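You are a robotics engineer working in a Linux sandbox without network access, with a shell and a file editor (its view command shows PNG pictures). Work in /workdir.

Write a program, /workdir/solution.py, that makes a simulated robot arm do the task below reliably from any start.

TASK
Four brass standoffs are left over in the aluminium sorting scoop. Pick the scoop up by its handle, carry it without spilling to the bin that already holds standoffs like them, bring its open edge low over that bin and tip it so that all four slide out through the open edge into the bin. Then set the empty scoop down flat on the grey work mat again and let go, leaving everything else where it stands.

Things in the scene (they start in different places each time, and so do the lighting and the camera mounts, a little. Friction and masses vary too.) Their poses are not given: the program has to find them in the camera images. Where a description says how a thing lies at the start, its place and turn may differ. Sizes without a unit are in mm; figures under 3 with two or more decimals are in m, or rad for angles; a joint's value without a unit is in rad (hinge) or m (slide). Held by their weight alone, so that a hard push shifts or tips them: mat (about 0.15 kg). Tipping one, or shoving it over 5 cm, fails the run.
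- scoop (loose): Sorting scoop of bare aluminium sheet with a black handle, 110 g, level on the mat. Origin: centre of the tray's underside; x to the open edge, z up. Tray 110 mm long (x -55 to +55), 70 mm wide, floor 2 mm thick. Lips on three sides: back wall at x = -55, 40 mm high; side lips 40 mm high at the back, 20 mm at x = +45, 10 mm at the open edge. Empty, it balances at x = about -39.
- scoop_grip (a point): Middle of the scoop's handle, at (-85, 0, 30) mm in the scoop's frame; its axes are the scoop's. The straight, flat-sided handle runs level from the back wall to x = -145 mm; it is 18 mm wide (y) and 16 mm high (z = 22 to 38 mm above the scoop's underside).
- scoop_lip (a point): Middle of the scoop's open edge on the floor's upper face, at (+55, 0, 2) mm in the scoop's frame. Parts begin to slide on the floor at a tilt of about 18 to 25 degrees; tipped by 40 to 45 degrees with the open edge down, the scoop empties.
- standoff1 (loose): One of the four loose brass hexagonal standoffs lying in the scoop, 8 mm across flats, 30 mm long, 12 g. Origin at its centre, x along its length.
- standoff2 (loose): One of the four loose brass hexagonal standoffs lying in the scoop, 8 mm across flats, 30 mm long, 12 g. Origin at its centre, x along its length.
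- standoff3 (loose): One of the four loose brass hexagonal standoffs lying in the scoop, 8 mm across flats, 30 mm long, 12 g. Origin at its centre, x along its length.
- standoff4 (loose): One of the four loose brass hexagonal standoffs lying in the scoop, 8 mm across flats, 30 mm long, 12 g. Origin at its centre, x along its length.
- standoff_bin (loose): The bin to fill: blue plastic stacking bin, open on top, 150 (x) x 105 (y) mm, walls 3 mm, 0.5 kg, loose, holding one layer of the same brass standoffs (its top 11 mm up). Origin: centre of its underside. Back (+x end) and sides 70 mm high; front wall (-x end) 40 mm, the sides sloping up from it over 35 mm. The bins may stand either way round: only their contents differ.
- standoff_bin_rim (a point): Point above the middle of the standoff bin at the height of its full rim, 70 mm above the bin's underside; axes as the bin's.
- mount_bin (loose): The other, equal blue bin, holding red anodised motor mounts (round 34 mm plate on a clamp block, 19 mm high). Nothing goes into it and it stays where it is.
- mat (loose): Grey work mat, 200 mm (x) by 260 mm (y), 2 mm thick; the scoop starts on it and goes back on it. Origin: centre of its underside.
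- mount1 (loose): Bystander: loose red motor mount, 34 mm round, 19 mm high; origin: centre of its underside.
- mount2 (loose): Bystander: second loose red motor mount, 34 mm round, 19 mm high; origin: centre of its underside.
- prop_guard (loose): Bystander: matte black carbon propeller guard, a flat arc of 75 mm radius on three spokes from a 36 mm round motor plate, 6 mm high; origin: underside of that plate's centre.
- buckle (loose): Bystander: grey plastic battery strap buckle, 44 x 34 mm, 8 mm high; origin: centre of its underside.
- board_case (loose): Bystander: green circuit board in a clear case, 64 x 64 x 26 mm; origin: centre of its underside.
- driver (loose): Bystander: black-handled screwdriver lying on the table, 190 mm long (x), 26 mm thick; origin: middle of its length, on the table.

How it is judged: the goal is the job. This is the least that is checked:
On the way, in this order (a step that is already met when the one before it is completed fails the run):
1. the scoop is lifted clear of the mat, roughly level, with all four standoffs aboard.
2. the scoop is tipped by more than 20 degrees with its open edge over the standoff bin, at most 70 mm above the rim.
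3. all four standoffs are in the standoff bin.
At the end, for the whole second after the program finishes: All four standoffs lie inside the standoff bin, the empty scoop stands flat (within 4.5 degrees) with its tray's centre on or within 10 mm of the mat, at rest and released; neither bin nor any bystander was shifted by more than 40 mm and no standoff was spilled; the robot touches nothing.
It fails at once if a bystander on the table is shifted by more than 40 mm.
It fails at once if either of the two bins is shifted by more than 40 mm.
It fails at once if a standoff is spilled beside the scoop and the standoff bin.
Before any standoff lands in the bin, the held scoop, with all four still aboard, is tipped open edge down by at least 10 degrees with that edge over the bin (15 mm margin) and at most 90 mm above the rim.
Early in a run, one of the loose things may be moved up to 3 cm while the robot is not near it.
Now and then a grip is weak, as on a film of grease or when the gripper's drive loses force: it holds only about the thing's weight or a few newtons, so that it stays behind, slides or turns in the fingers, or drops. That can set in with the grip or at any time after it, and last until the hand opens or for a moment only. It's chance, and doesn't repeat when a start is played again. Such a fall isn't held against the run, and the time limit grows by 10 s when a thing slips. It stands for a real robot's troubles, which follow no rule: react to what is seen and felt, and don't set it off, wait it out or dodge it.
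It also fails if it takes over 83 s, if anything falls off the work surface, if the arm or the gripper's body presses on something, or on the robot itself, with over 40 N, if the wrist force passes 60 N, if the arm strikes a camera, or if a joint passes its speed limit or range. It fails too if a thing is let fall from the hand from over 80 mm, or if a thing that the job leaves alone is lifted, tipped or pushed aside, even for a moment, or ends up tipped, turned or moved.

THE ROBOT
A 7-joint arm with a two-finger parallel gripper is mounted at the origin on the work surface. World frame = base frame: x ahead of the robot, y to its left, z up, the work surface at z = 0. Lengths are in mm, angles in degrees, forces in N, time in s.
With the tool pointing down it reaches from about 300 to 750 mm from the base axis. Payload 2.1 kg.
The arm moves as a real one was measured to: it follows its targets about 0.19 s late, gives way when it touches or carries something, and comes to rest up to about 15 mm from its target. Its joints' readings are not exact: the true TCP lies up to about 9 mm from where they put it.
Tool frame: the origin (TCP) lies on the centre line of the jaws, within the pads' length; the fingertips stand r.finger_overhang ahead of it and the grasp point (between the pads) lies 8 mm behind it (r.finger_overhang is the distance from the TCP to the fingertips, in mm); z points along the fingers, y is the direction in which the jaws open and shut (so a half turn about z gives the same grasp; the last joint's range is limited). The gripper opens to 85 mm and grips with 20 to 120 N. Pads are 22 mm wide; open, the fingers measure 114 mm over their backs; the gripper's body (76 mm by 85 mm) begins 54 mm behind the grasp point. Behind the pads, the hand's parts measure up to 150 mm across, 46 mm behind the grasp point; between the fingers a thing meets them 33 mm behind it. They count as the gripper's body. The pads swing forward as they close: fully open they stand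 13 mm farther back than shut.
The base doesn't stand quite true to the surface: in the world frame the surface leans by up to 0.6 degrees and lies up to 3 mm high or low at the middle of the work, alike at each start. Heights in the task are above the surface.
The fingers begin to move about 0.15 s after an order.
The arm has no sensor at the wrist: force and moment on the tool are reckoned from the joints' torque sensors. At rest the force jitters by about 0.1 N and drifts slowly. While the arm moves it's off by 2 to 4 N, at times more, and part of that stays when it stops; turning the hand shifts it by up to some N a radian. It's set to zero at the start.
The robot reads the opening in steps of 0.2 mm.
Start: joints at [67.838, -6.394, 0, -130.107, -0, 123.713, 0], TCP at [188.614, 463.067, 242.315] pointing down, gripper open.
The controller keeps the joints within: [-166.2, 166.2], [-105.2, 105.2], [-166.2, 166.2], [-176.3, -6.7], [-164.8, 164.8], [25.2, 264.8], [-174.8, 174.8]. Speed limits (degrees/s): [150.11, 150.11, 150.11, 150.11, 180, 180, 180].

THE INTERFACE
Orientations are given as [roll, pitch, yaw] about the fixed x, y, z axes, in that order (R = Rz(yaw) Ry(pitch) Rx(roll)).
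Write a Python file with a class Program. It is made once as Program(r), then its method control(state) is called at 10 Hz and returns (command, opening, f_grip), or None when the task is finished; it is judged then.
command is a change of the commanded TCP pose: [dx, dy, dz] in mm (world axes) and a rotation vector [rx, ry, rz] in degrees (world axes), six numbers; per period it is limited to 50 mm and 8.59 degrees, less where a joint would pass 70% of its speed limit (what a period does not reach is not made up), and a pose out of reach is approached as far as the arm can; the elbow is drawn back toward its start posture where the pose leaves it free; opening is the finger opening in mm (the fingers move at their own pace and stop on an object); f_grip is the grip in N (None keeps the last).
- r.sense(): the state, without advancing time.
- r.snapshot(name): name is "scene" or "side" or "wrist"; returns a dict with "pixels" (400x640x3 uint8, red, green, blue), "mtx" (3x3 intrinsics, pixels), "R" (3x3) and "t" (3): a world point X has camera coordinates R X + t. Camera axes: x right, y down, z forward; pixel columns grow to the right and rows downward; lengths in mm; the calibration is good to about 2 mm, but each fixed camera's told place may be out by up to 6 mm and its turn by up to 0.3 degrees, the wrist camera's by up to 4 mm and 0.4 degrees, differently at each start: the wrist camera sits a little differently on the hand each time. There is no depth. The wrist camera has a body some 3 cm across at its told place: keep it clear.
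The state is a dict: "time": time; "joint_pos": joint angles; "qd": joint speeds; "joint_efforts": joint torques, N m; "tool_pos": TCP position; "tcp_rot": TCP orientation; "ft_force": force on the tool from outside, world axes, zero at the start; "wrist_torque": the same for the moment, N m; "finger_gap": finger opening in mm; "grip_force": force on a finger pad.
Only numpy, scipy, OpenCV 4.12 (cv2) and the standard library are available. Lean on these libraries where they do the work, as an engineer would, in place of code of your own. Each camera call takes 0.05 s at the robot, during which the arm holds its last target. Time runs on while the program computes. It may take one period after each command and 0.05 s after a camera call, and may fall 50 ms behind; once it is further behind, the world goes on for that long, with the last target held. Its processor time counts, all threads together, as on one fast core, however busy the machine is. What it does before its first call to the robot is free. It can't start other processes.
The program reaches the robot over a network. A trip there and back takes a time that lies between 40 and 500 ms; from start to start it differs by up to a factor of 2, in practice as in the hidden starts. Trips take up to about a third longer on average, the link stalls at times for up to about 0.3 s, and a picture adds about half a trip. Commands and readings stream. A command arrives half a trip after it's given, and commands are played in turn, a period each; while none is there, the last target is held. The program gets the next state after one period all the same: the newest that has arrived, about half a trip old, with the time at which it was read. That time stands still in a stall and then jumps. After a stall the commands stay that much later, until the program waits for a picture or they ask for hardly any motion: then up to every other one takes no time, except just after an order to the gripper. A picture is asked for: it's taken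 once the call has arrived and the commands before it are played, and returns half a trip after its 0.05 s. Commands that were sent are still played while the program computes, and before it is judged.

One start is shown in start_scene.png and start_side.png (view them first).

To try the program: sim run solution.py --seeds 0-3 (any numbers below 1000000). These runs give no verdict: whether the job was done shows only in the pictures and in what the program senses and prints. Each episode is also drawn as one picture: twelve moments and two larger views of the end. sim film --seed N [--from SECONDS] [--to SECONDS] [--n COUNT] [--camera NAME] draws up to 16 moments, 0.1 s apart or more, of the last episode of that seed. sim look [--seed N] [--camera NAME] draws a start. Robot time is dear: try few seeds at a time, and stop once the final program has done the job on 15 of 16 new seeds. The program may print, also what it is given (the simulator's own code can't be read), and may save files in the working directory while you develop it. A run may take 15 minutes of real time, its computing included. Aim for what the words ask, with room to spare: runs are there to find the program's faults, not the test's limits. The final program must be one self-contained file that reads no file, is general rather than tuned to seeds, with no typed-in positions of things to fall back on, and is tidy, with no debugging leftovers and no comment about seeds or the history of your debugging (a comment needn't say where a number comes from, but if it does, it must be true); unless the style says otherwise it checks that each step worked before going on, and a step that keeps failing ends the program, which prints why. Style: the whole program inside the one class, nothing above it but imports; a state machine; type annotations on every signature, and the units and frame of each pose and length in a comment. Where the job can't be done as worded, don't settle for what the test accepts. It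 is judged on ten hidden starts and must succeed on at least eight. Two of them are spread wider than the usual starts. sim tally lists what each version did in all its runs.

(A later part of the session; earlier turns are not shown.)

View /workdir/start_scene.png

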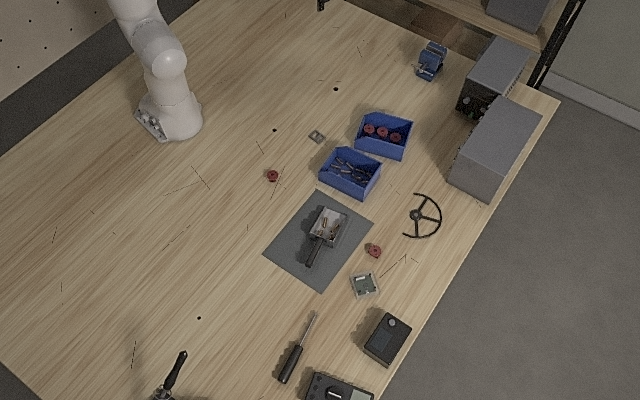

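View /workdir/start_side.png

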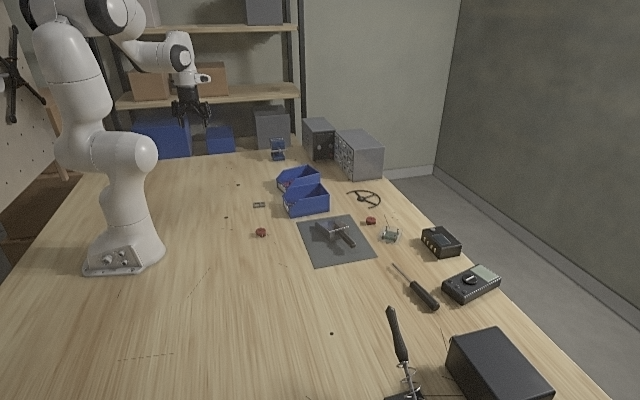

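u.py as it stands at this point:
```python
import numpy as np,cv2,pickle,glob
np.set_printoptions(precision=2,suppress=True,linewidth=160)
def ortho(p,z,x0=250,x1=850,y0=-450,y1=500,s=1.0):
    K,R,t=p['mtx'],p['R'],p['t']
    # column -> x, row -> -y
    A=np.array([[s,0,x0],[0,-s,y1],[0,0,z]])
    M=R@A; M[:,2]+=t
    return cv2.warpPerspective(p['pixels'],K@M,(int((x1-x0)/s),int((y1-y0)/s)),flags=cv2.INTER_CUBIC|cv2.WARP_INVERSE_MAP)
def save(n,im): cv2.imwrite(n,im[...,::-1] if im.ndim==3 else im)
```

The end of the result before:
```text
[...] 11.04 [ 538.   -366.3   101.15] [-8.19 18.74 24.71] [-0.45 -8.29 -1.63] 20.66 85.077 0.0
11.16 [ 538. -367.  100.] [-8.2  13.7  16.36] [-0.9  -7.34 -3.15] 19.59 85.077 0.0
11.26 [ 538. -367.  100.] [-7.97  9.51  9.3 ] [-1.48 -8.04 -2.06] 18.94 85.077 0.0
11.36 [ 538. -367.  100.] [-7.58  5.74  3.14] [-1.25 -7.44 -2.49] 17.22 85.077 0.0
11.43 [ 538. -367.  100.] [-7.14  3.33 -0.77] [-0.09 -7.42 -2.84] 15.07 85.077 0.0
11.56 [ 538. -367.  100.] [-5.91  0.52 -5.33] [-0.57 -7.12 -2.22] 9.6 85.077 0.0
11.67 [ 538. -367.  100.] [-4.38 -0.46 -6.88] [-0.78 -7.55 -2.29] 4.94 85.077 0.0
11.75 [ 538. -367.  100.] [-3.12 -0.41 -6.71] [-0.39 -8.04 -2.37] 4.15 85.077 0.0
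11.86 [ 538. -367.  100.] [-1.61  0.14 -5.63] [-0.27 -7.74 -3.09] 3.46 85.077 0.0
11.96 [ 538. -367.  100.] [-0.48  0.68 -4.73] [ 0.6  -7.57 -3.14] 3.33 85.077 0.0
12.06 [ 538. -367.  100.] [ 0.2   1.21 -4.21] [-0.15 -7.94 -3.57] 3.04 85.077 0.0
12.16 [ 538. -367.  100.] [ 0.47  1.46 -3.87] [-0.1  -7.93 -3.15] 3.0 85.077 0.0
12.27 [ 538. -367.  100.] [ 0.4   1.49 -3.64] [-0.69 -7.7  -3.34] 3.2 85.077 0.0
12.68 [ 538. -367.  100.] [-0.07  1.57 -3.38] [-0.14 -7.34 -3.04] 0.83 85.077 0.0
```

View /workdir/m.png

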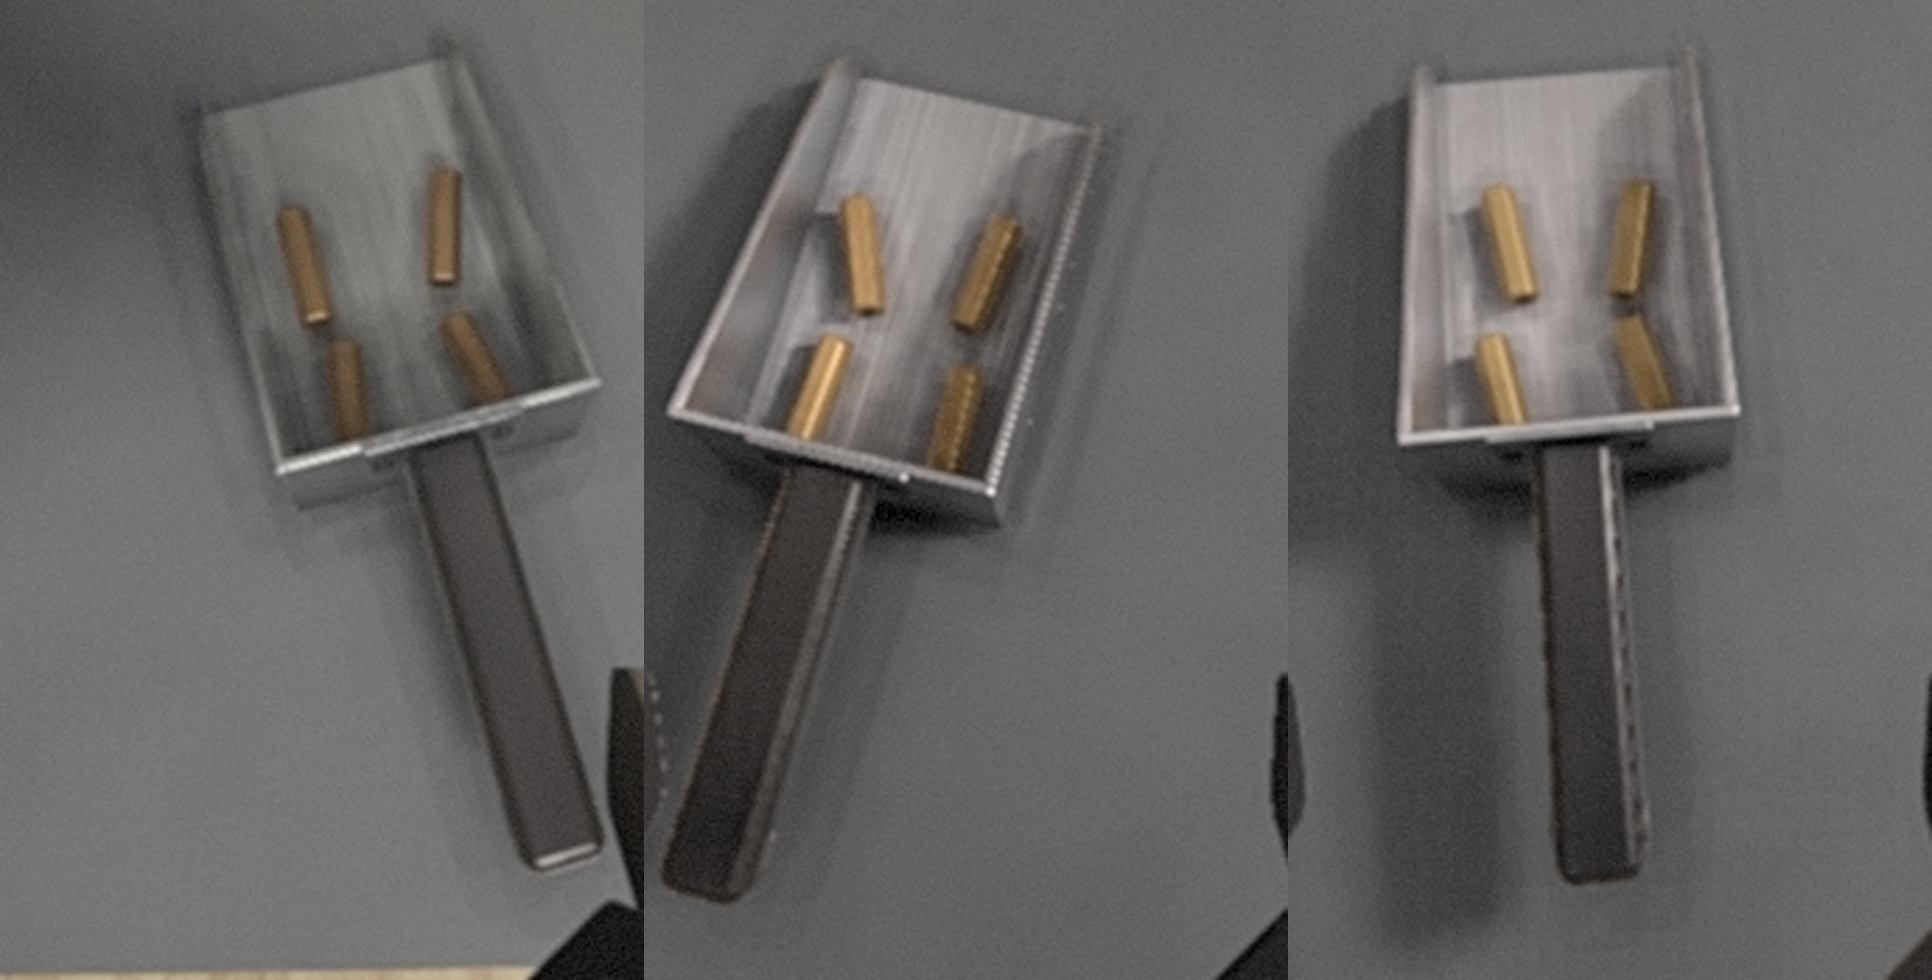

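```bash
cd /workdir; cat > solution.py <<'E'
import itertools
from typing import Any, Generator, NamedTuple, Sequence

import cv2
import numpy as np
from scipy.optimize import minimize
from scipy.spatial.transform import Rotation


class Program:
    """Empties the sorting scoop into the standoff bin and puts it back on the mat.

    Lengths are in mm, angles in degrees, forces in N and times in s.
    A pose is [x, y, z, yaw, pitch, roll] with R = Rz(yaw) Ry(pitch) Rx(roll), in the
    world frame unless its comment says otherwise; a positive pitch lowers the +x end.
    The hand frame has its origin between the pads, z from the fingertips to the wrist,
    y along the jaws' travel and x toward the wrist camera, which so overlooks the tray.

    Each state is a generator that yields one command per period and returns the name
    of the next state.
    """

    Step = Generator[np.ndarray, None, Any]

    class Model(NamedTuple):
        points: np.ndarray    # on the thing's edges: mm, the thing's frame
        tangents: np.ndarray  # the edges' unit directions, the thing's frame
        patch: np.ndarray     # on faces of the thing's colour: mm, the thing's frame

    class View(NamedTuple):
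        projection: np.ndarray  # 3x4, from mm in the frame of the fit to pixels
        field: np.ndarray       # per pixel: edge direction (cos, sin of twice its angle), colour match

    PERIOD = 0.1                       # s
    TCP_AHEAD = 8.0                    # mm from the grasp point to the TCP
    GRIP = (-85.0, 0.0, 31.0)          # mm, scoop frame: where the pads take the handle
    LIP = (55.0, 0.0, 2.0)             # mm, scoop frame: middle of the open edge
    HANDLE_WIDTH = 18.0                # mm
    RIM = 70.0                         # mm above a bin's underside
    GRASP_PITCH = -35.0                # deg, hand in the scoop frame: the camera sees the whole tray
    VIEW_PITCH = -16.0                 # deg, hand in the world: the camera looks straight down
    CARRY_PITCH = -9.0                 # deg, scoop in the world: the open edge is raised
    POUR_PITCHES = (45.0, 52.0, 58.0)  # deg, scoop in the world: tried in turn until it is empty
    CARRY_HEIGHT = 30.0                # mm from the rim up to the scoop's underside
    WIDE, NARROW = 85.0, 50.0          # mm of finger opening: to look, and to pass the handle
    GRIP_FORCE = 90.0                  # N
    CONTACT_FORCE = 14.0               # N of upward force that ends a descent
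    MAX_VISITS = 5                     # times a state may be entered

    def __init__(self, r: Any) -> None:
        self.r = r
        self.states = {
            "survey": self.survey, "inspect_bin": self.inspect_bin, "find_scoop": self.find_scoop,
            "grasp": self.grasp, "lift": self.lift, "carry": self.carry, "pour": self.pour,
            "bring_back": self.bring_back, "set_down": self.set_down, "release": self.release,
            "recover": self.recover,
        }
        self.visits = dict.fromkeys(self.states, 0)
        self.name = "survey"
        self.step = self.survey()
        self.trouble = ""                 # the last thing that went wrong
        self.reading: dict[str, Any] = {}
        self.opening = self.WIDE          # mm
        self.target = np.zeros(6)         # pose, world: where the hand should be
        self.bias = np.zeros(6)           # pose offset, world: makes up for the arm's sag
        self.sent = np.zeros(6)           # pose, world: where the hand was last commanded
        self.camera = np.zeros((3, 4))    # projection from the hand frame (mm) to wrist pixels
        self.bins: list[np.ndarray] = []  # poses, world: the likelier standoff bin first
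        self.bin = np.zeros(6)            # pose, world: the standoff bin
        self.mat = np.zeros(6)            # pose, world
        self.scoop = np.zeros(6)          # pose, world: where the scoop was last known to lie
        self.home: np.ndarray | None = None  # pose, world: where the scoop is put back
        self.held = np.zeros(6)           # pose, hand frame: the scoop in the fingers
        self.holding = False
        self.poured = False
        self.make_models()

    # ------------------------------------------------------------------ state machine

    def control(self, state: dict[str, Any]) -> tuple[np.ndarray, float, float] | None:
        self.reading = state
        if self.holding and state["finger_gap"] < self.HANDLE_WIDTH / 2:
            self.holding = False
            self.enter(self.report("the scoop left the fingers", "recover"))
        while self.name in self.states:
            try:
                return next(self.step), self.opening, self.GRIP_FORCE
            except StopIteration as finished:
                self.enter(finished.value)
        print("Done: the scoop is emptied and back on the mat." if self.name == "done"
              else f"Stopped: {self.trouble}.")
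        return None

    def enter(self, name: str) -> None:
        self.name = name
        if name in self.states:
            self.visits[name] += 1
            self.step = self.states[name]()
            if self.visits[name] > self.MAX_VISITS:
                self.trouble = f"'{name}' was tried {self.MAX_VISITS} times; last, {self.trouble}"
                self.name = "failed"

    def report(self, trouble: str, following: str) -> str:
        """Notes what went wrong and passes on the state that deals with it."""
        self.trouble = trouble
        print(f"{self.reading['time']:.1f} s, {self.name}: {trouble}")
        return following

    # ------------------------------------------------------------------ states

    def survey(self) -> Step:
        """Finds the mat and both bins roughly in the scene camera."""
        self.target = self.hand()
        self.sent = self.target.copy()
        yield np.zeros(6)
        wrist = self.r.snapshot("wrist")
        self.camera = self.projection(wrist) @ self.matrix(self.hand())
        shot = self.r.snapshot("scene")
        pixels, projection = shot["pixels"], self.projection(shot)
        reach = np.array([520.0, 0, 0, 0, 0, 0])  # pose, world: middle of the space in reach
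        mats = self.fit(self.mat_model, self.colour_view(self.grey(pixels), projection), reach,
                        {0: (250, 12), 1: (560, 12), 3: (90, 10)})
        bins = self.fit(self.bin_model, self.colour_view(self.blue(pixels), projection), reach,
                        {0: (250, 10), 1: (560, 10), 3: (180, 20)}, count=2, apart=100)
        if mats[0][0] < 0.5 or bins[1][0] < 0.5:
            return self.report("the scene camera does not show the mat and both bins", "survey")
        self.mat = mats[0][1]
        self.scoop = self.mat + [0, 0, 2, 0, 0, 0]
        self.bins = sorted((pose for _, pose in bins),
                           key=lambda pose: self.bin_share(self.red(pixels), projection, pose))
        return "inspect_bin"

    def inspect_bin(self) -> Step:
        """Measures a bin with the wrist camera and makes sure that it holds standoffs."""
        pixels, projection = yield from self.look_down_on(self.bins[0], 215)
        score, self.bin = self.fit(self.bin_model, self.colour_view(self.blue(pixels), projection),
                                   self.bins[0], {0: (48, 6), 1: (48, 6), 2: (0, 4), 3: (180, 10)},
                                   count=3)[0]
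        if score < 0.6:
            return self.report("the wrist camera does not show the bin", "inspect_bin")
        if (self.bin_share(self.red(pixels), projection, self.bin)
                >= self.bin_share(self.brass(pixels), projection, self.bin)):
            self.bins.reverse()
            return self.report("this bin holds no standoffs", "inspect_bin")
        return "find_scoop"

    def find_scoop(self) -> Step:
        """Finds the scoop, however it is turned, near the place where it was last known."""
        self.opening = self.WIDE
        pixels, projection = yield from self.look_down_on(self.scoop, 185)
        score, pose = self.fit(self.scoop_model, self.edge_view(pixels, projection), self.scoop,
                               {0: (110, 5), 1: (120, 5), 2: (0, 4), 3: (180, 6)}, count=4)[0]
        if score < 0.3:
            return self.report("the scoop is not in sight", "find_scoop")
        self.scoop = pose
        if self.home is None:
            self.mat = self.fit(self.mat_model, self.colour_view(self.grey(pixels), projection),
                                self.mat, {0: (48, 6), 1: (48, 6), 2: (0, 4), 3: (12, 4)})[0][1]
        return "grasp"

    def grasp(self) -> Step:
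        """Measures the scoop again from close by, then takes its handle."""
        self.opening = self.WIDE
        in_scoop = np.array([*self.GRIP, 0, self.GRASP_PITCH, 0])  # pose, scoop frame: the hand
        yield from self.move(self.compose(self.scoop, in_scoop) + [0, 0, 55, 0, 0, 0])
        yield from self.settle(3.0)
        score, pose = self.look_at_scoop()
        if score < 0.3:
            return self.report("the scoop is not where it was seen", "find_scoop")
        moved = np.linalg.norm(pose[:2] - self.scoop[:2]) > 12
        self.scoop = pose
        if moved:
            return self.report("the scoop has moved", "grasp")
        self.opening = self.NARROW
        touched = yield from self.move(self.compose(self.scoop, in_scoop), speed=70, guarded=True)
        if touched:
            return self.report("the hand met something on its way to the handle", "release")
        yield from self.settle(1.5)
        self.opening = 0.0
        yield from self.wait_for_fingers()
        if abs(self.reading["finger_gap"] - self.HANDLE_WIDTH) > 4:
            return self.report("the fingers did not shut on the handle", "release")
        self.held = self.compose(self.inverse(self.hand()), self.scoop)
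        seen, _ = self.measure_hold(self.r.snapshot("wrist")["pixels"])
        if not seen:
            return self.report("the scoop is not seen in the hand", "release")
        self.scoop = self.compose(self.hand(), self.held) * [1, 1, 1, 1, 0, 0]
        if self.home is None:
            self.home = self.scoop.copy()
        self.holding = True
        return "lift"

    def lift(self) -> Step:
        """Raises the scoop in two stages, low enough at first for a slip to spill nothing."""
        for height in (18, 50):  # mm above where the scoop lay
            yield from self.move(self.hand_for(self.scoop + [0, 0, height, 0, 0, 0]), speed=80)
            yield from self.rest()
            seen, slipped = self.measure_hold(self.r.snapshot("wrist")["pixels"])
            if slipped or not seen:
                return self.report("the scoop slipped as it was lifted", "set_down")
        return "bring_back" if self.poured else "carry"

    def carry(self) -> Step:
        """Takes the scoop over the bin and measures the bin again from there."""
        hover = self.over_bin(self.CARRY_HEIGHT + 17, self.CARRY_PITCH)
        start = self.compose(self.target, self.held)
        start[2], start[4] = hover[2], hover[4]
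        yield from self.move(self.hand_for(start), speed=120)
        yield from self.move(self.hand_for(hover))
        yield from self.settle(4.0)
        shot = self.r.snapshot("wrist")
        seen, slipped = self.measure_hold(shot["pixels"])
        if slipped or not seen:
            self.report("the scoop slipped on its way to the bin", "pour")
        view = self.colour_view(self.blue(shot["pixels"]), self.projection(shot))
        view.field[self.hidden_by_hand(view.field.shape[:2])] = 0
        score, pose = self.fit(self.bin_model, view, self.bin, {0: (40, 4), 1: (40, 4), 3: (20, 5)})[0]
        if score < 0.2:
            return self.report("the bin is not in sight below the scoop", "carry")
        self.bin = pose
        return "pour"

    def pour(self) -> Step:
        """Tips the scoop about its open edge, which sinks to just above the rim."""
        lip = self.transform(self.held, np.array(self.LIP))  # mm, hand frame
        yield from self.move(self.hand_for(self.over_bin(20, 5)), speed=80, turn_rate=30, pivot=lip)
        yield from self.settle(3.0)
        for pitch in self.POUR_PITCHES:
            lip = self.transform(self.held, np.array(self.LIP))
            yield from self.move(self.hand_for(self.over_bin(10, pitch)), turn_rate=20, pivot=lip)
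            yield from self.rest()
            pixels = self.r.snapshot("wrist")["pixels"]
            seen, slipped = self.measure_hold(pixels)
            if slipped:
                self.report("the scoop slipped while it was tipped", "pour")
            if seen and self.tray_is_empty(pixels, self.camera, self.held):
                self.poured = True
                return "bring_back"
        return self.report("the scoop is not seen to be empty", "pour")

    def bring_back(self) -> Step:
        """Levels the empty scoop, clear of the bins, and takes it over its place on the mat."""
        height = self.bin[2] + self.RIM + self.CARRY_HEIGHT  # mm, world
        level = self.compose(self.target, self.held) * [1, 1, 0, 1, 0, 0] + [0, 0, height, 0, 0, 0]
        yield from self.move(self.hand_for(level), speed=120, turn_rate=45)
        self.measure_hold(self.r.snapshot("wrist")["pixels"])
        self.scoop = self.home.copy()
        yield from self.move(self.hand_for(self.scoop * [1, 1, 0, 1, 1, 1] + [0, 0, height, 0, 0, 0]))
        self.measure_hold(self.r.snapshot("wrist")["pixels"])
        yield from self.move(self.hand_for(self.scoop + [0, 0, 22, 0, 0, 0]), speed=120)
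        yield from self.settle(2.0)
        self.measure_hold(self.r.snapshot("wrist")["pixels"])
        return "set_down"

    def set_down(self) -> Step:
        """Stands the scoop flat, allowing for how it now sits in the fingers."""
        touched = yield from self.move(self.hand_for(self.scoop), speed=35, turn_rate=25, guarded=True)
        if not touched:
            yield from self.settle(1.5)
        return "release"

    def release(self) -> Step:
        """Lets go, backs away and looks whether the job is done."""
        self.holding = False
        self.opening = self.NARROW
        yield from self.wait_for_fingers()
        yield from self.move(self.target + [0, 0, 55, 0, 0, 0], speed=100)
        self.opening = self.WIDE
        yield from self.wait_for_fingers()
        score, pose = self.look_at_scoop()
        if score < 0.3:
            return self.report("the scoop is not seen standing flat", "find_scoop")
        self.scoop = pose
        if not self.poured:
            return "grasp"
        on_mat = self.compose(self.inverse(self.mat), pose)  # pose, mat frame
        if np.any(np.abs(on_mat[:2]) > (100, 130)):
            return self.report("the scoop is off the mat", "grasp")
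        return "done"

    def recover(self) -> Step:
        """Stops after a drop and goes to look for the scoop below."""
        self.scoop = self.compose(self.hand(), self.held) * [1, 1, 0, 1, 0, 0] + [0, 0, self.mat[2], 0, 0, 0]
        self.opening = self.WIDE
        yield from self.wait_for_fingers()
        yield from self.move(self.target + [0, 0, 50, 0, 0, 0])
        return "find_scoop"

    # ------------------------------------------------------------------ planning

    def hand_for(self, scoop: np.ndarray) -> np.ndarray:
        """The hand's pose (world) that puts the held scoop at the given pose (world)."""
        return self.compose(scoop, self.inverse(self.held))

    def over_bin(self, height: float, pitch: float) -> np.ndarray:
        """The scoop's pose (world) with its open edge `height` mm above the bin's rim.

        The edge runs along the bin's length and stops short of its middle, so that the
        standoffs have room to fly.
        """
        yaw = self.bin[3] + 90 + 180 * round((self.home[3] - self.bin[3] - 90) / 180)
        short = self.transform(np.array([0, 0, 0, yaw, 0, 0]), np.array([-14.0, 0, self.RIM + height]))
        lip = np.array([*(self.bin[:3] + short), yaw, pitch, 0])  # pose, world
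        return self.compose(lip, self.inverse(np.array([*self.LIP, 0, 0, 0])))

    # ------------------------------------------------------------------ motion

    def hand(self) -> np.ndarray:
        """The hand's measured pose (world)."""
        tool = Rotation.from_euler("xyz", self.reading["tcp_rot"], degrees=True)
        turn = tool * Rotation.from_euler("y", 180, degrees=True)
        pose = np.r_[self.reading["tool_pos"] + turn.apply([0, 0, self.TCP_AHEAD]),
                     turn.as_euler("ZYX", degrees=True)]
        pose[3] %= 360
        return pose

    def command(self) -> np.ndarray:
        """The change of TCP pose (mm and deg, world axes) that brings the hand to its target."""
        old, new = self.matrix(self.sent), self.matrix(self.target + self.bias)
        self.sent = self.target + self.bias
        shift = (new - old) @ [0, 0, -self.TCP_AHEAD, 1]
        return np.r_[shift[:3], Rotation.from_matrix(new[:3, :3] @ old[:3, :3].T).as_rotvec(degrees=True)]

    def move(self, goal: np.ndarray, speed: float = 260, turn_rate: float = 65,
             pivot: Sequence[float] = (0, 0, 0), guarded: bool = False) -> Step:
        """Moves the hand smoothly to `goal` (pose, world); returns whether it met something.

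        `speed` (mm/s) and `turn_rate` (deg/s) are peaks; `pivot` (mm, hand frame) goes
        in a straight line. A guarded move ends when the hand is pushed upward.
        """
        offset = np.array([*pivot, 0, 0, 0], float)
        start, end = self.compose(self.target, offset), self.compose(goal, offset)
        span = end - start
        duration = max(0.7, 1.5 * np.linalg.norm(span[:3]) / speed, 1.5 * np.linalg.norm(span[3:]) / turn_rate)
        unloaded = self.reading["ft_force"][2]
        for u in np.linspace(0, 1, int(duration / self.PERIOD) + 2)[1:]:
            if guarded and self.reading["ft_force"][2] - unloaded > self.CONTACT_FORCE:
                self.target = self.hand()
                yield self.command()
                return True
            self.target = self.compose(start + span * u * u * (3 - 2 * u), self.inverse(offset))
            yield self.command()
        return False

    def rest(self) -> Step:
        """Waits until the hand has all but stopped."""
        track = []  # (s, TCP position in mm, world)
        for count in range(25):
            yield self.command()
            track.append((self.reading["time"], np.array(self.reading["tool_pos"])))
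            now, here = track[-1]
            before = [place for time, place in track if 0.15 < now - time]
            if count >= 4 and now - track[0][0] > 0.4 and np.linalg.norm(here - before[-1]) < 1.0:
                return

    def settle(self, tolerance: float) -> Step:
        """Trims the command until the hand rests within `tolerance` mm of its target."""
        for _ in range(3):
            yield from self.rest()
            error = self.target - self.hand()
            error[3] = (error[3] + 180) % 360 - 180
            if np.linalg.norm(error[:3]) < tolerance and np.abs(error[3:]).max() < tolerance / 1.5:
                return
            self.bias = np.clip(self.bias + error, [-18] * 3 + [-3] * 3, [18] * 3 + [3] * 3)
        yield from self.rest()

    def wait_for_fingers(self) -> Step:
        """Waits until the fingers have reached their opening or stopped on something."""
        gaps = []  # mm
        for count in range(25):
            yield self.command()
            gaps.append(self.reading["finger_gap"])
            stopped = count >= 5 and abs(gaps[-1] - gaps[-3]) < 0.3 and gaps[-1] < self.NARROW - 5
            if abs(gaps[-1] - self.opening) < 2 or (self.opening == 0 and stopped):
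                return

    # ------------------------------------------------------------------ looking

    def look_down_on(self, thing: np.ndarray, height: float) -> Step:
        """Takes a wrist picture of a pose (world) with the hand `height` mm up.

        Returns the pixels and the projection from the world.
        """
        yield from self.move(np.array([thing[0], thing[1] - 55, height, 90, self.VIEW_PITCH, 0]), speed=320)
        yield from self.rest()
        shot = self.r.snapshot("wrist")
        return shot["pixels"], self.projection(shot)

    def look_at_scoop(self) -> tuple[float, np.ndarray]:
        """Score and pose (world) of the scoop standing flat near its last known place."""
        shot = self.r.snapshot("wrist")
        return self.fit(self.scoop_model, self.edge_view(shot["pixels"], self.projection(shot)),
                        self.scoop, {0: (36, 3), 1: (36, 3), 2: (0, 3), 3: (16, 4)}, count=2)[0]

    def measure_hold(self, pixels: np.ndarray) -> tuple[bool, bool]:
        """Updates the scoop's pose in the hand; returns whether it is seen and has slipped."""
        view = self.edge_view(pixels, self.camera)
        near = self.fit(self.tray_model, view, self.held, {0: (2, 2), 1: (4, 2), 2: (2, 2), 3: (0, 1), 4: (2, 2)})[0]
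        grip = np.array([*self.GRIP, 0, 0, 0])  # pose, scoop frame: a slipping scoop turns about it
        about_grip = self.tray_model._replace(points=self.tray_model.points - self.GRIP)
        score, pose = self.fit(about_grip, view, self.compose(self.held, grip) + [0, 0, 0, 0, 12, 0],
                               {0: (18, 2), 1: (0, 1), 2: (18, 2), 4: (24, 2)}, count=2)[0]
        score, pose = (score, self.compose(pose, self.inverse(grip))) if score > 1.15 * near[0] else near
        if score < 0.25:
            return False, False
        change = self.compose(self.inverse(self.compose(self.held, grip)), self.compose(pose, grip))
        self.held = pose
        return True, bool(np.linalg.norm(change[:3]) > 5 or abs(change[4]) > 3)

    def tray_is_empty(self, pixels: np.ndarray, projection: np.ndarray, scoop: np.ndarray) -> bool:
        """Whether no brass shows on the floor of the scoop (pose in the projection's frame)."""
        floor = self.transform(scoop, np.array([[-50, -30, 6], [50, -30, 2], [50, 30, 2], [-50, 30, 6]]))
        return self.brass(pixels)[self.region(pixels.shape[:2], projection, floor)].mean() < 0.01

    def bin_share(self, mask: np.ndarray, projection: np.ndarray, pose: np.ndarray) -> float:
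        """The share of the floor of a bin (pose, world) that the mask covers."""
        floor = self.transform(pose, np.array(list(itertools.product((-65, 65), (-45, 45), (15,)))))
        return float(mask[self.region(mask.shape, projection, floor)].mean())

    def hidden_by_hand(self, shape: tuple[int, ...]) -> np.ndarray:
        """The wrist camera's pixels that the held scoop or the shut fingers may cover."""
        tray = np.array(list(itertools.product((-60, 58), (-38, 38), (0, 24)))
                        + [(-58, -38, 42), (-58, 38, 42)])  # mm, scoop frame
        hidden = self.region(shape, self.camera, self.transform(self.held, tray))
        hidden[int(self.project(self.camera, np.array([14.0, 0, 10]))[1]):] = True
        return hidden

    # ------------------------------------------------------------------ colours

    @staticmethod
    def channels(pixels: np.ndarray) -> np.ndarray:
        return np.moveaxis(cv2.GaussianBlur(pixels.astype(np.float32), (0, 0), 0.8) + 4, 2, 0)

    def blue(self, pixels: np.ndarray) -> np.ndarray:
        """A bin's colour, with the gaps that its contents leave closed."""
        red, _, blue = self.channels(pixels)
        mask = (blue > 1.3 * red).astype(np.uint8)
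        outlines, _ = cv2.findContours(mask, cv2.RETR_EXTERNAL, cv2.CHAIN_APPROX_SIMPLE)
        return cv2.drawContours(mask, outlines, -1, 1, cv2.FILLED) > 0

    def grey(self, pixels: np.ndarray) -> np.ndarray:
        red, _, blue = self.channels(pixels)
        return np.abs(red - blue) < 0.1 * (red + blue)

    def red(self, pixels: np.ndarray) -> np.ndarray:
        red, green, blue = self.channels(pixels)
        return (red > 1.55 * green) & (red > 1.2 * blue) & (green < 1.2 * blue)

    def brass(self, pixels: np.ndarray) -> np.ndarray:
        red, green, blue = self.channels(pixels)
        return (red > 1.6 * blue) & (green > 1.25 * blue)

    # ------------------------------------------------------------------ model fitting

    def make_models(self) -> None:
        """Edge models of the things: mm, each in its own frame."""
        def model(lines: list, spacing: float, patch: Sequence = ()) -> Program.Model:
            points, tangents = [], []
            for line in lines:
                for a, b in itertools.pairwise(np.array(line, float)):
                    length = np.linalg.norm(b - a)
                    count = max(1, round(length / spacing))
                    points += [a + (b - a) * (i + 0.5) / count for i in range(count)]
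                    tangents += [(b - a) / length] * count
            return self.Model(np.array(points), np.array(tangents), np.array(patch, float).reshape(-1, 3))

        tray = [[(45, -34, 20), (-54, -34, 40), (-54, 34, 40), (45, 34, 20)], [(55, -32, 2), (55, 32, 2)]]
        handle = [[(-62, -9, 36), (-143, -9, 36)], [(-62, 9, 36), (-143, 9, 36)],
                  [(-145, -7, 36), (-145, 7, 36)]]
        self.tray_model = model(tray, 4)
        self.scoop_model = model(tray + handle, 6)
        rim = [(-75, -52.5, 40), (-40, -52.5, 70), (75, -52.5, 70), (75, 52.5, 70), (-40, 52.5, 70),
               (-75, 52.5, 40), (-75, -52.5, 40)]
        self.bin_model = model([rim], 10, list(itertools.product((-60, -20, 20, 60), (-40, 0, 40), (5, 45))))
        mat = [(-100, -130, 2), (100, -130, 2), (100, 130, 2), (-100, 130, 2), (-100, -130, 2)]
        self.mat_model = model([mat], 20, list(itertools.product((-80, -30, 30, 80), (-110, -40, 40, 110), (2,))))

    def view(self, image: np.ndarray, colour: np.ndarray, noise: float, projection: np.ndarray) -> View:
        """Edge directions of an image; gradients well above `noise` all count alike."""
        gx, gy = cv2.Sobel(image, -1, 1, 0, scale=1 / 8), cv2.Sobel(image, -1, 0, 1, scale=1 / 8)
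        strength = gx * gx + gy * gy + noise * noise
        return self.View(projection, cv2.merge([(gx * gx - gy * gy) / strength, 2 * gx * gy / strength, colour]))

    def edge_view(self, pixels: np.ndarray, projection: np.ndarray) -> View:
        light = np.log(self.channels(pixels).mean(axis=0) + 15)
        return self.view(light, np.zeros_like(light), 0.025, projection)

    def colour_view(self, mask: np.ndarray, projection: np.ndarray) -> View:
        image = cv2.GaussianBlur(mask.astype(np.float32), (0, 0), 1.2)
        return self.view(image, 2 * image - 1, 0.12, projection)

    def scores(self, model: Model, view: View, pose: np.ndarray, shifts: np.ndarray) -> np.ndarray:
        """How well the model matches at `pose` moved by each of `shifts` (mm, the view's frame)."""
        edges = len(model.points)
        projection = view.projection @ self.matrix(pose)
        points = np.vstack([model.points, model.patch]) @ projection[:, :3].T + projection[:, 3]
        ahead = points[:edges] + model.tangents @ projection[:, :3].T
        du, dv = (ahead[:, :2] / ahead[:, 2:] - points[:edges, :2] / points[:edges, 2:]).T
        weights = np.zeros((len(points), 3), np.float32)
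        weights[:edges, :2] = (np.array([dv * dv - du * du, -2 * du * dv]) / (du * du + dv * dv) / edges).T
        weights[edges:, 2] = 0.3 / max(1, len(model.patch))
        u, v, w = (points.T[:, None, :].astype(np.float32)
                   + (view.projection[:, :3] @ shifts.T)[:, :, None].astype(np.float32))
        return cv2.remap(view.field, u / w, v / w, cv2.INTER_LINEAR).reshape(len(shifts), -1) @ weights.ravel()

    def fit(self, model: Model, view: View, guess: np.ndarray, search: dict[int, tuple[float, float]],
            count: int = 1, apart: float = 0) -> list[tuple[float, np.ndarray]]:
        """The `count` best matches as (score, pose in the view's frame), the best first.

        `search` gives, for each free component of the pose, the half range and the step
        of a grid about `guess`. The best nodes, `apart` mm from each other, are refined.
        """
        def blurred(sigma: float) -> Program.View:
            return view._replace(field=cv2.GaussianBlur(view.field, (0, 0), sigma))

        def cost(steps: np.ndarray, start: np.ndarray, level: Program.View) -> float:
            return -self.scores(model, level, start + steps @ basis, np.zeros((1, 3)))[0]

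        axes = [np.arange(-half, half + step / 2, step) for half, step in
                (search.get(i, (0, 1)) for i in range(6))]
        basis = np.array([np.eye(6)[i] * step for i, (_, step) in search.items()])
        shifts = np.array(list(itertools.product(*axes[:3])))
        turns = np.array(list(itertools.product([0], [0], [0], *axes[3:])))
        coarse, fine = blurred(3.0), blurred(1.0)
        grid = np.array([self.scores(model, coarse, guess + turn, shifts) for turn in turns])
        simplex = np.vstack([np.zeros(len(basis)), np.eye(len(basis))])
        found = []
        for _ in range(count):
            i, j = np.unravel_index(grid.argmax(), grid.shape)
            pose = guess + turns[i] + np.r_[shifts[j], 0, 0, 0]
            distance = np.linalg.norm(shifts - shifts[j], axis=1)
            alike = np.linalg.norm((turns - turns[i] + 180) % 360 - 180, axis=1) < 2.5 * basis[:, 3:].max()
            grid[(distance < apart) | np.outer(alike, distance < 2.5 * search[0][1])] = -1
            for level, size in ((coarse, 0.7), (fine, 0.3)):
                best = minimize(cost, simplex[0], (pose, level), method="Nelder-Mead",
                                options={"initial_simplex": size * simplex, "xatol": 0.03, "fatol": 1e-3})
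                pose = pose + best.x @ basis
            found.append((-float(best.fun), pose))
        return sorted(found, key=lambda match: -match[0])

    # ------------------------------------------------------------------ geometry

    @staticmethod
    def matrix(pose: np.ndarray) -> np.ndarray:
        result = np.eye(4)
        result[:3, :3] = Rotation.from_euler("ZYX", pose[3:], degrees=True).as_matrix()
        result[:3, 3] = pose[:3]
        return result

    @staticmethod
    def pose(matrix: np.ndarray) -> np.ndarray:
        """The pose of a matrix, its yaw in 0..360, so that no move winds up the last joint."""
        yaw, pitch, roll = Rotation.from_matrix(matrix[:3, :3]).as_euler("ZYX", degrees=True)
        return np.array([*matrix[:3, 3], yaw % 360, pitch, roll])

    def compose(self, outer: np.ndarray, inner: np.ndarray) -> np.ndarray:
        return self.pose(self.matrix(outer) @ self.matrix(inner))

    def inverse(self, pose: np.ndarray) -> np.ndarray:
        return self.pose(np.linalg.inv(self.matrix(pose)))

    def transform(self, pose: np.ndarray, points: np.ndarray) -> np.ndarray:
        """Points (mm) of a thing's frame in the frame that its pose is given in."""
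        return points @ self.matrix(pose)[:3, :3].T + pose[:3]

    @staticmethod
    def projection(shot: dict[str, Any]) -> np.ndarray:
        """A picture's 3x4 projection from the world (mm) to pixels."""
        return shot["mtx"] @ np.column_stack([shot["R"], shot["t"]])

    @staticmethod
    def project(projection: np.ndarray, points: np.ndarray) -> np.ndarray:
        image = points @ projection[:, :3].T + projection[:, 3]
        return image[..., :2] / image[..., 2:]

    def region(self, shape: tuple[int, ...], projection: np.ndarray, points: np.ndarray) -> np.ndarray:
        """The pixels within the hull of points (mm, the projection's frame)."""
        hull = cv2.convexHull(self.project(projection, points).round().astype(np.int32))
        return cv2.fillConvexPoly(np.zeros(shape, np.uint8), hull, 1) > 0
E
cat >> u.py <<'E'
def draw(P,im,model,proj,pose,c=(0,255,0),k=1):
    for u,v in P.project(proj,P.transform(pose,model.points)): cv2.circle(im,(int(round(u*k+(k-1)/2)),int(round(v*k+(k-1)/2))),1,c,-1)
E
cat > t1.py <<'E'
from u import *; import solution,time
P=solution.Program(None); o=[]
for f in sorted(glob.glob('d/q*.pkl')):
    d,l=pickle.load(open(f,'rb')); col=[]
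    s=d['scene']; px,pr=s['pixels'],P.projection(s); t=time.process_time()
    reach=np.array([520.,0,0,0,0,0])
    m=P.fit(P.mat_model,P.colour_view(P.grey(px),pr),reach,{0: (250, 12), 1: (560, 12), 3: (90, 10)},count=2,apart=150)
    b=P.fit(P.bin_model,P.colour_view(P.blue(px),pr),reach,{0: (250, 10), 1: (560, 10), 3: (180, 20)}, count=3, apart=100)
    print('mat',m,'\nbins',[(x,P.bin_share(P.red(px),pr,x[1])) for x in b],time.process_time()-t)
    im=px.copy(); draw(P,im,P.mat_model,pr,m[0][1]); [draw(P,im,P.bin_model,pr,x[1]) for x in b]; col.append(im)
    b0=min(b[:2],key=lambda x:P.bin_share(P.red(px),pr,x[1]))[1]
    s=d['bin']; px,pr=s['pixels'],P.projection(s); t=time.process_time()
    b=P.fit(P.bin_model,P.colour_view(P.blue(px),pr),b0,{0: (48, 6), 1: (48, 6), 2: (0, 4), 3: (180, 10)},count=3)
    print('wbin',b,P.bin_share(P.red(px),pr,b[0][1]),P.bin_share(P.brass(px),pr,b[0][1]),time.process_time()-t)
    im=px.copy(); draw(P,im,P.bin_model,pr,b[0][1]); col.append(im)
    s=d['scoop1']; px,pr=s['pixels'],P.projection(s); t=time.process_time()
    c=P.fit(P.scoop_model,P.edge_view(px,pr),m[0][1]+[0,0,2,0,0,0],{0: (110, 5), 1: (120, 5), 2: (0, 4), 3: (180, 6)}, count=4)
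    m=P.fit(P.mat_model,P.colour_view(P.grey(px),pr),m[0][1],{0: (48, 6), 1: (48, 6), 2: (0, 4), 3: (12, 4)})
    print('scoop',c,'\nmat',m,time.process_time()-t)
    im=px.copy(); draw(P,im,P.scoop_model,pr,c[0][1]);draw(P,im,P.mat_model,pr,m[0][1]); col.append(im)
    s=d['scoop2']; px,pr=s['pixels'],P.projection(s); t=time.process_time()
    c=P.fit(P.scoop_model,P.edge_view(px,pr),c[0][1],{0: (36, 3), 1: (36, 3), 2: (0, 3), 3: (16, 4)}, count=2)
    m=P.fit(P.mat_model,P.colour_view(P.grey(px),pr),m[0][1],{0: (8, 4), 1: (8, 4), 2: (0, 4), 3: (2, 2)})
    print('scoop2',c,m,time.process_time()-t,'\n')
    im=px.copy(); draw(P,im,P.scoop_model,pr,c[0][1]); im[P.brass(px)]=(255,0,255);col.append(im)
    o.append(np.vstack(col))
save('m.png',np.hstack(o))
E
python3 t1.py
```

View /workdir/m.png

```text
mat [(0.94303297996521, array([ 594.36, -230.65,    0.  ,    0.57,    0.  ,    0.  ])), (0.177375927567482, array([784.8 , 557.08,   0.  ,  37.76,   0.  ,   0.  ]))] 
bins [((0.7508872151374817, array([560.55, 329.89,   0.  ,  21.29,   0.  ,   0.  ])), 0.0), ((0.581593930721283, array([555.24, 118.74,   0.  , -98.35,   0.  ,   0.  ])), 0.09098712446351931), ((0.5078663229942322, array([547.5, 308.8,   0. , 109.5,   0. ,   0. ])), 0.0)] 3.2812235249999997
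wbin [(1.0120474100112915, array([564.52, 316.35,   3.81,  21.94,   0.  ,   0.  ])), (0.8579226136207581, array([ 571.16,  319.27,    5.08, -158.44,    0.  ,    0.  ])), (0.8578358292579651, array([ 571.18,  319.29,    4.99, -158.52,    0.  ,    0.  ]))] 0.0 0.005881102529582655 0.2282214110000007
scoop [(0.8221745491027832, array([ 603.87, -206.32,   -6.55,  104.38,    0.  ,    0.  ])), (0.5192902088165283, array([ 604.71, -213.61,   -6.43,  -75.82,    0.  ,    0.  ])), (0.4988464117050171, array([ 656.13, -310.27,  -24.12,  -75.67,    0.  ,    0.  ])), (0.4206354022026062, array([ 606.55, -318.48,  -14.49,  -74.16,    0.  ,    0.  ]))] 
mat [(0.9122732877731323, array([ 584.9 , -243.52,   -2.52,   -0.06,    0.  ,    0.  ]))] 1.7802874599999994
scoop2 [(0.6918894052505493, array([ 601.05, -201.41,  -10.04,  105.16,    0.  ,    0.  ])), (0.6916801333427429, array([ 601.05, -201.31,  -10.25,  105.17,    0.  ,    0.  ]))] [(0.838627278804779, array([ 583.45, -240.59,   -6.7 ,    0.01,    0.  ,    0.  ]))] 0.1875651430000005 

mat [(0.937856137752533, array([ 474.06, -229.66,    0.  ,    0.59,    0.  ,    0.  ])), (0.1793036311864853, array([767.41, 400.51,   0.  , -81.55,   0.  ,   0.  ]))] 
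bins [((0.6846523284912109, array([565.81, 367.93,   0.  ,  15.77,   0.  ,   0.  ])), 0.0), ((0.5510589480400085, array([585.35, 376.03,   0.  , -75.21,   0.  ,   0.  ])), 0.0), ((0.36676281690597534, array([579.91,  85.95,   0.  ,  -6.31,   0.  ,   0.  ])), 0.13727121464226288)] 1.9420323149999996
wbin [(0.9727526307106018, array([578.94, 347.02,   2.89,  15.71,   0.  ,   0.  ])), (0.9727330207824707, array([578.93, 346.98,   2.9 ,  15.76,   0.  ,   0.  ])), (0.7900257706642151, array([ 585.9 ,  349.05,    6.62, -163.64,    0.  ,    0.  ]))] 0.0 0.07185080928923293 0.2224842779999996
scoop [(0.7869842052459717, array([ 452.81, -211.13,   -2.57,   76.11,    0.  ,    0.  ])), (0.785971999168396, array([ 452.91, -210.93,   -2.33,   76.12,    0.  ,    0.  ])), (0.5404919981956482, array([ 451.08, -216.74,   -2.9 , -104.75,    0.  ,    0.  ])), (0.5333552956581116, array([ 398.6 , -313.73,  -21.37, -105.7 ,    0.  ,    0.  ]))] 
mat [(0.9087666273117065, array([ 471.06, -251.1 ,   -5.57,   -0.28,    0.  ,    0.  ]))] 2.2820425550000003
scoop2 [(0.7686560750007629, array([ 451.41, -207.69,   -7.29,   76.19,    0.  ,    0.  ])), (0.7685036659240723, array([ 451.48, -207.73,   -7.14,   76.17,    0.  ,    0.  ]))] [(0.7726988792419434, array([ 468.68, -248.35,   -8.43,   -0.17,    0.  ,    0.  ]))] 0.23097157400000157 

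mat [(0.791434645652771, array([ 536.66, -282.48,    0.  ,    0.37,    0.  ,    0.  ])), (0.20254398882389069, array([787.59, 559.83,   0.  ,  36.2 ,   0.  ,   0.  ]))] 
bins [((0.5533967018127441, array([565.39, 381.25,   0.  ,  19.14,   0.  ,   0.  ])), 0.0737618545837724), ((0.40853774547576904, array([485.42, 200.19,   0.  ,  24.01,   0.  ,   0.  ])), 0.0), ((0.09837055206298828, array([ 515.18,  307.28,    0.  , -102.13,    0.  ,    0.  ])), 0.0031185031185031187)] 2.133134632000001
wbin [(0.9473555088043213, array([497.05, 179.41,   3.49,  22.4 ,   0.  ,   0.  ])), (0.8340571522712708, array([ 503.63,  182.42,    7.07, -157.28,    0.  ,    0.  ])), (0.584438145160675, array([ 490.94,  177.02,    5.7 , -156.89,    0.  ,    0.  ]))] 0.0 0.007126060001425212 0.25816573700000056
scoop [(0.7865378260612488, array([ 517.19, -257.55,   -1.15,   95.64,    0.  ,    0.  ])), (0.7865063548088074, array([ 517.24, -257.6 ,   -1.02,   95.61,    0.  ,    0.  ])), (0.5301761627197266, array([ 518.16, -263.66,   -7.93,  -87.25,    0.  ,    0.  ])), (0.5052602887153625, array([ 486.56, -366.83,   17.59,  -86.59,    0.  ,    0.  ]))] 
mat [(0.9052212238311768, array([ 537.9 , -300.28,   -1.5 ,   -0.  ,    0.  ,    0.  ]))] 1.7512829599999975
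scoop2 [(0.7344231009483337, array([ 516.52, -254.63,   -5.41,   95.58,    0.  ,    0.  ])), (0.7342579960823059, array([ 516.54, -254.59,   -5.48,   95.57,    0.  ,    0.  ]))] [(0.8262333273887634, array([ 536.92, -297.93,   -5.63,    0.17,    0.  ,    0.  ]))] 0.1898050939999969
```

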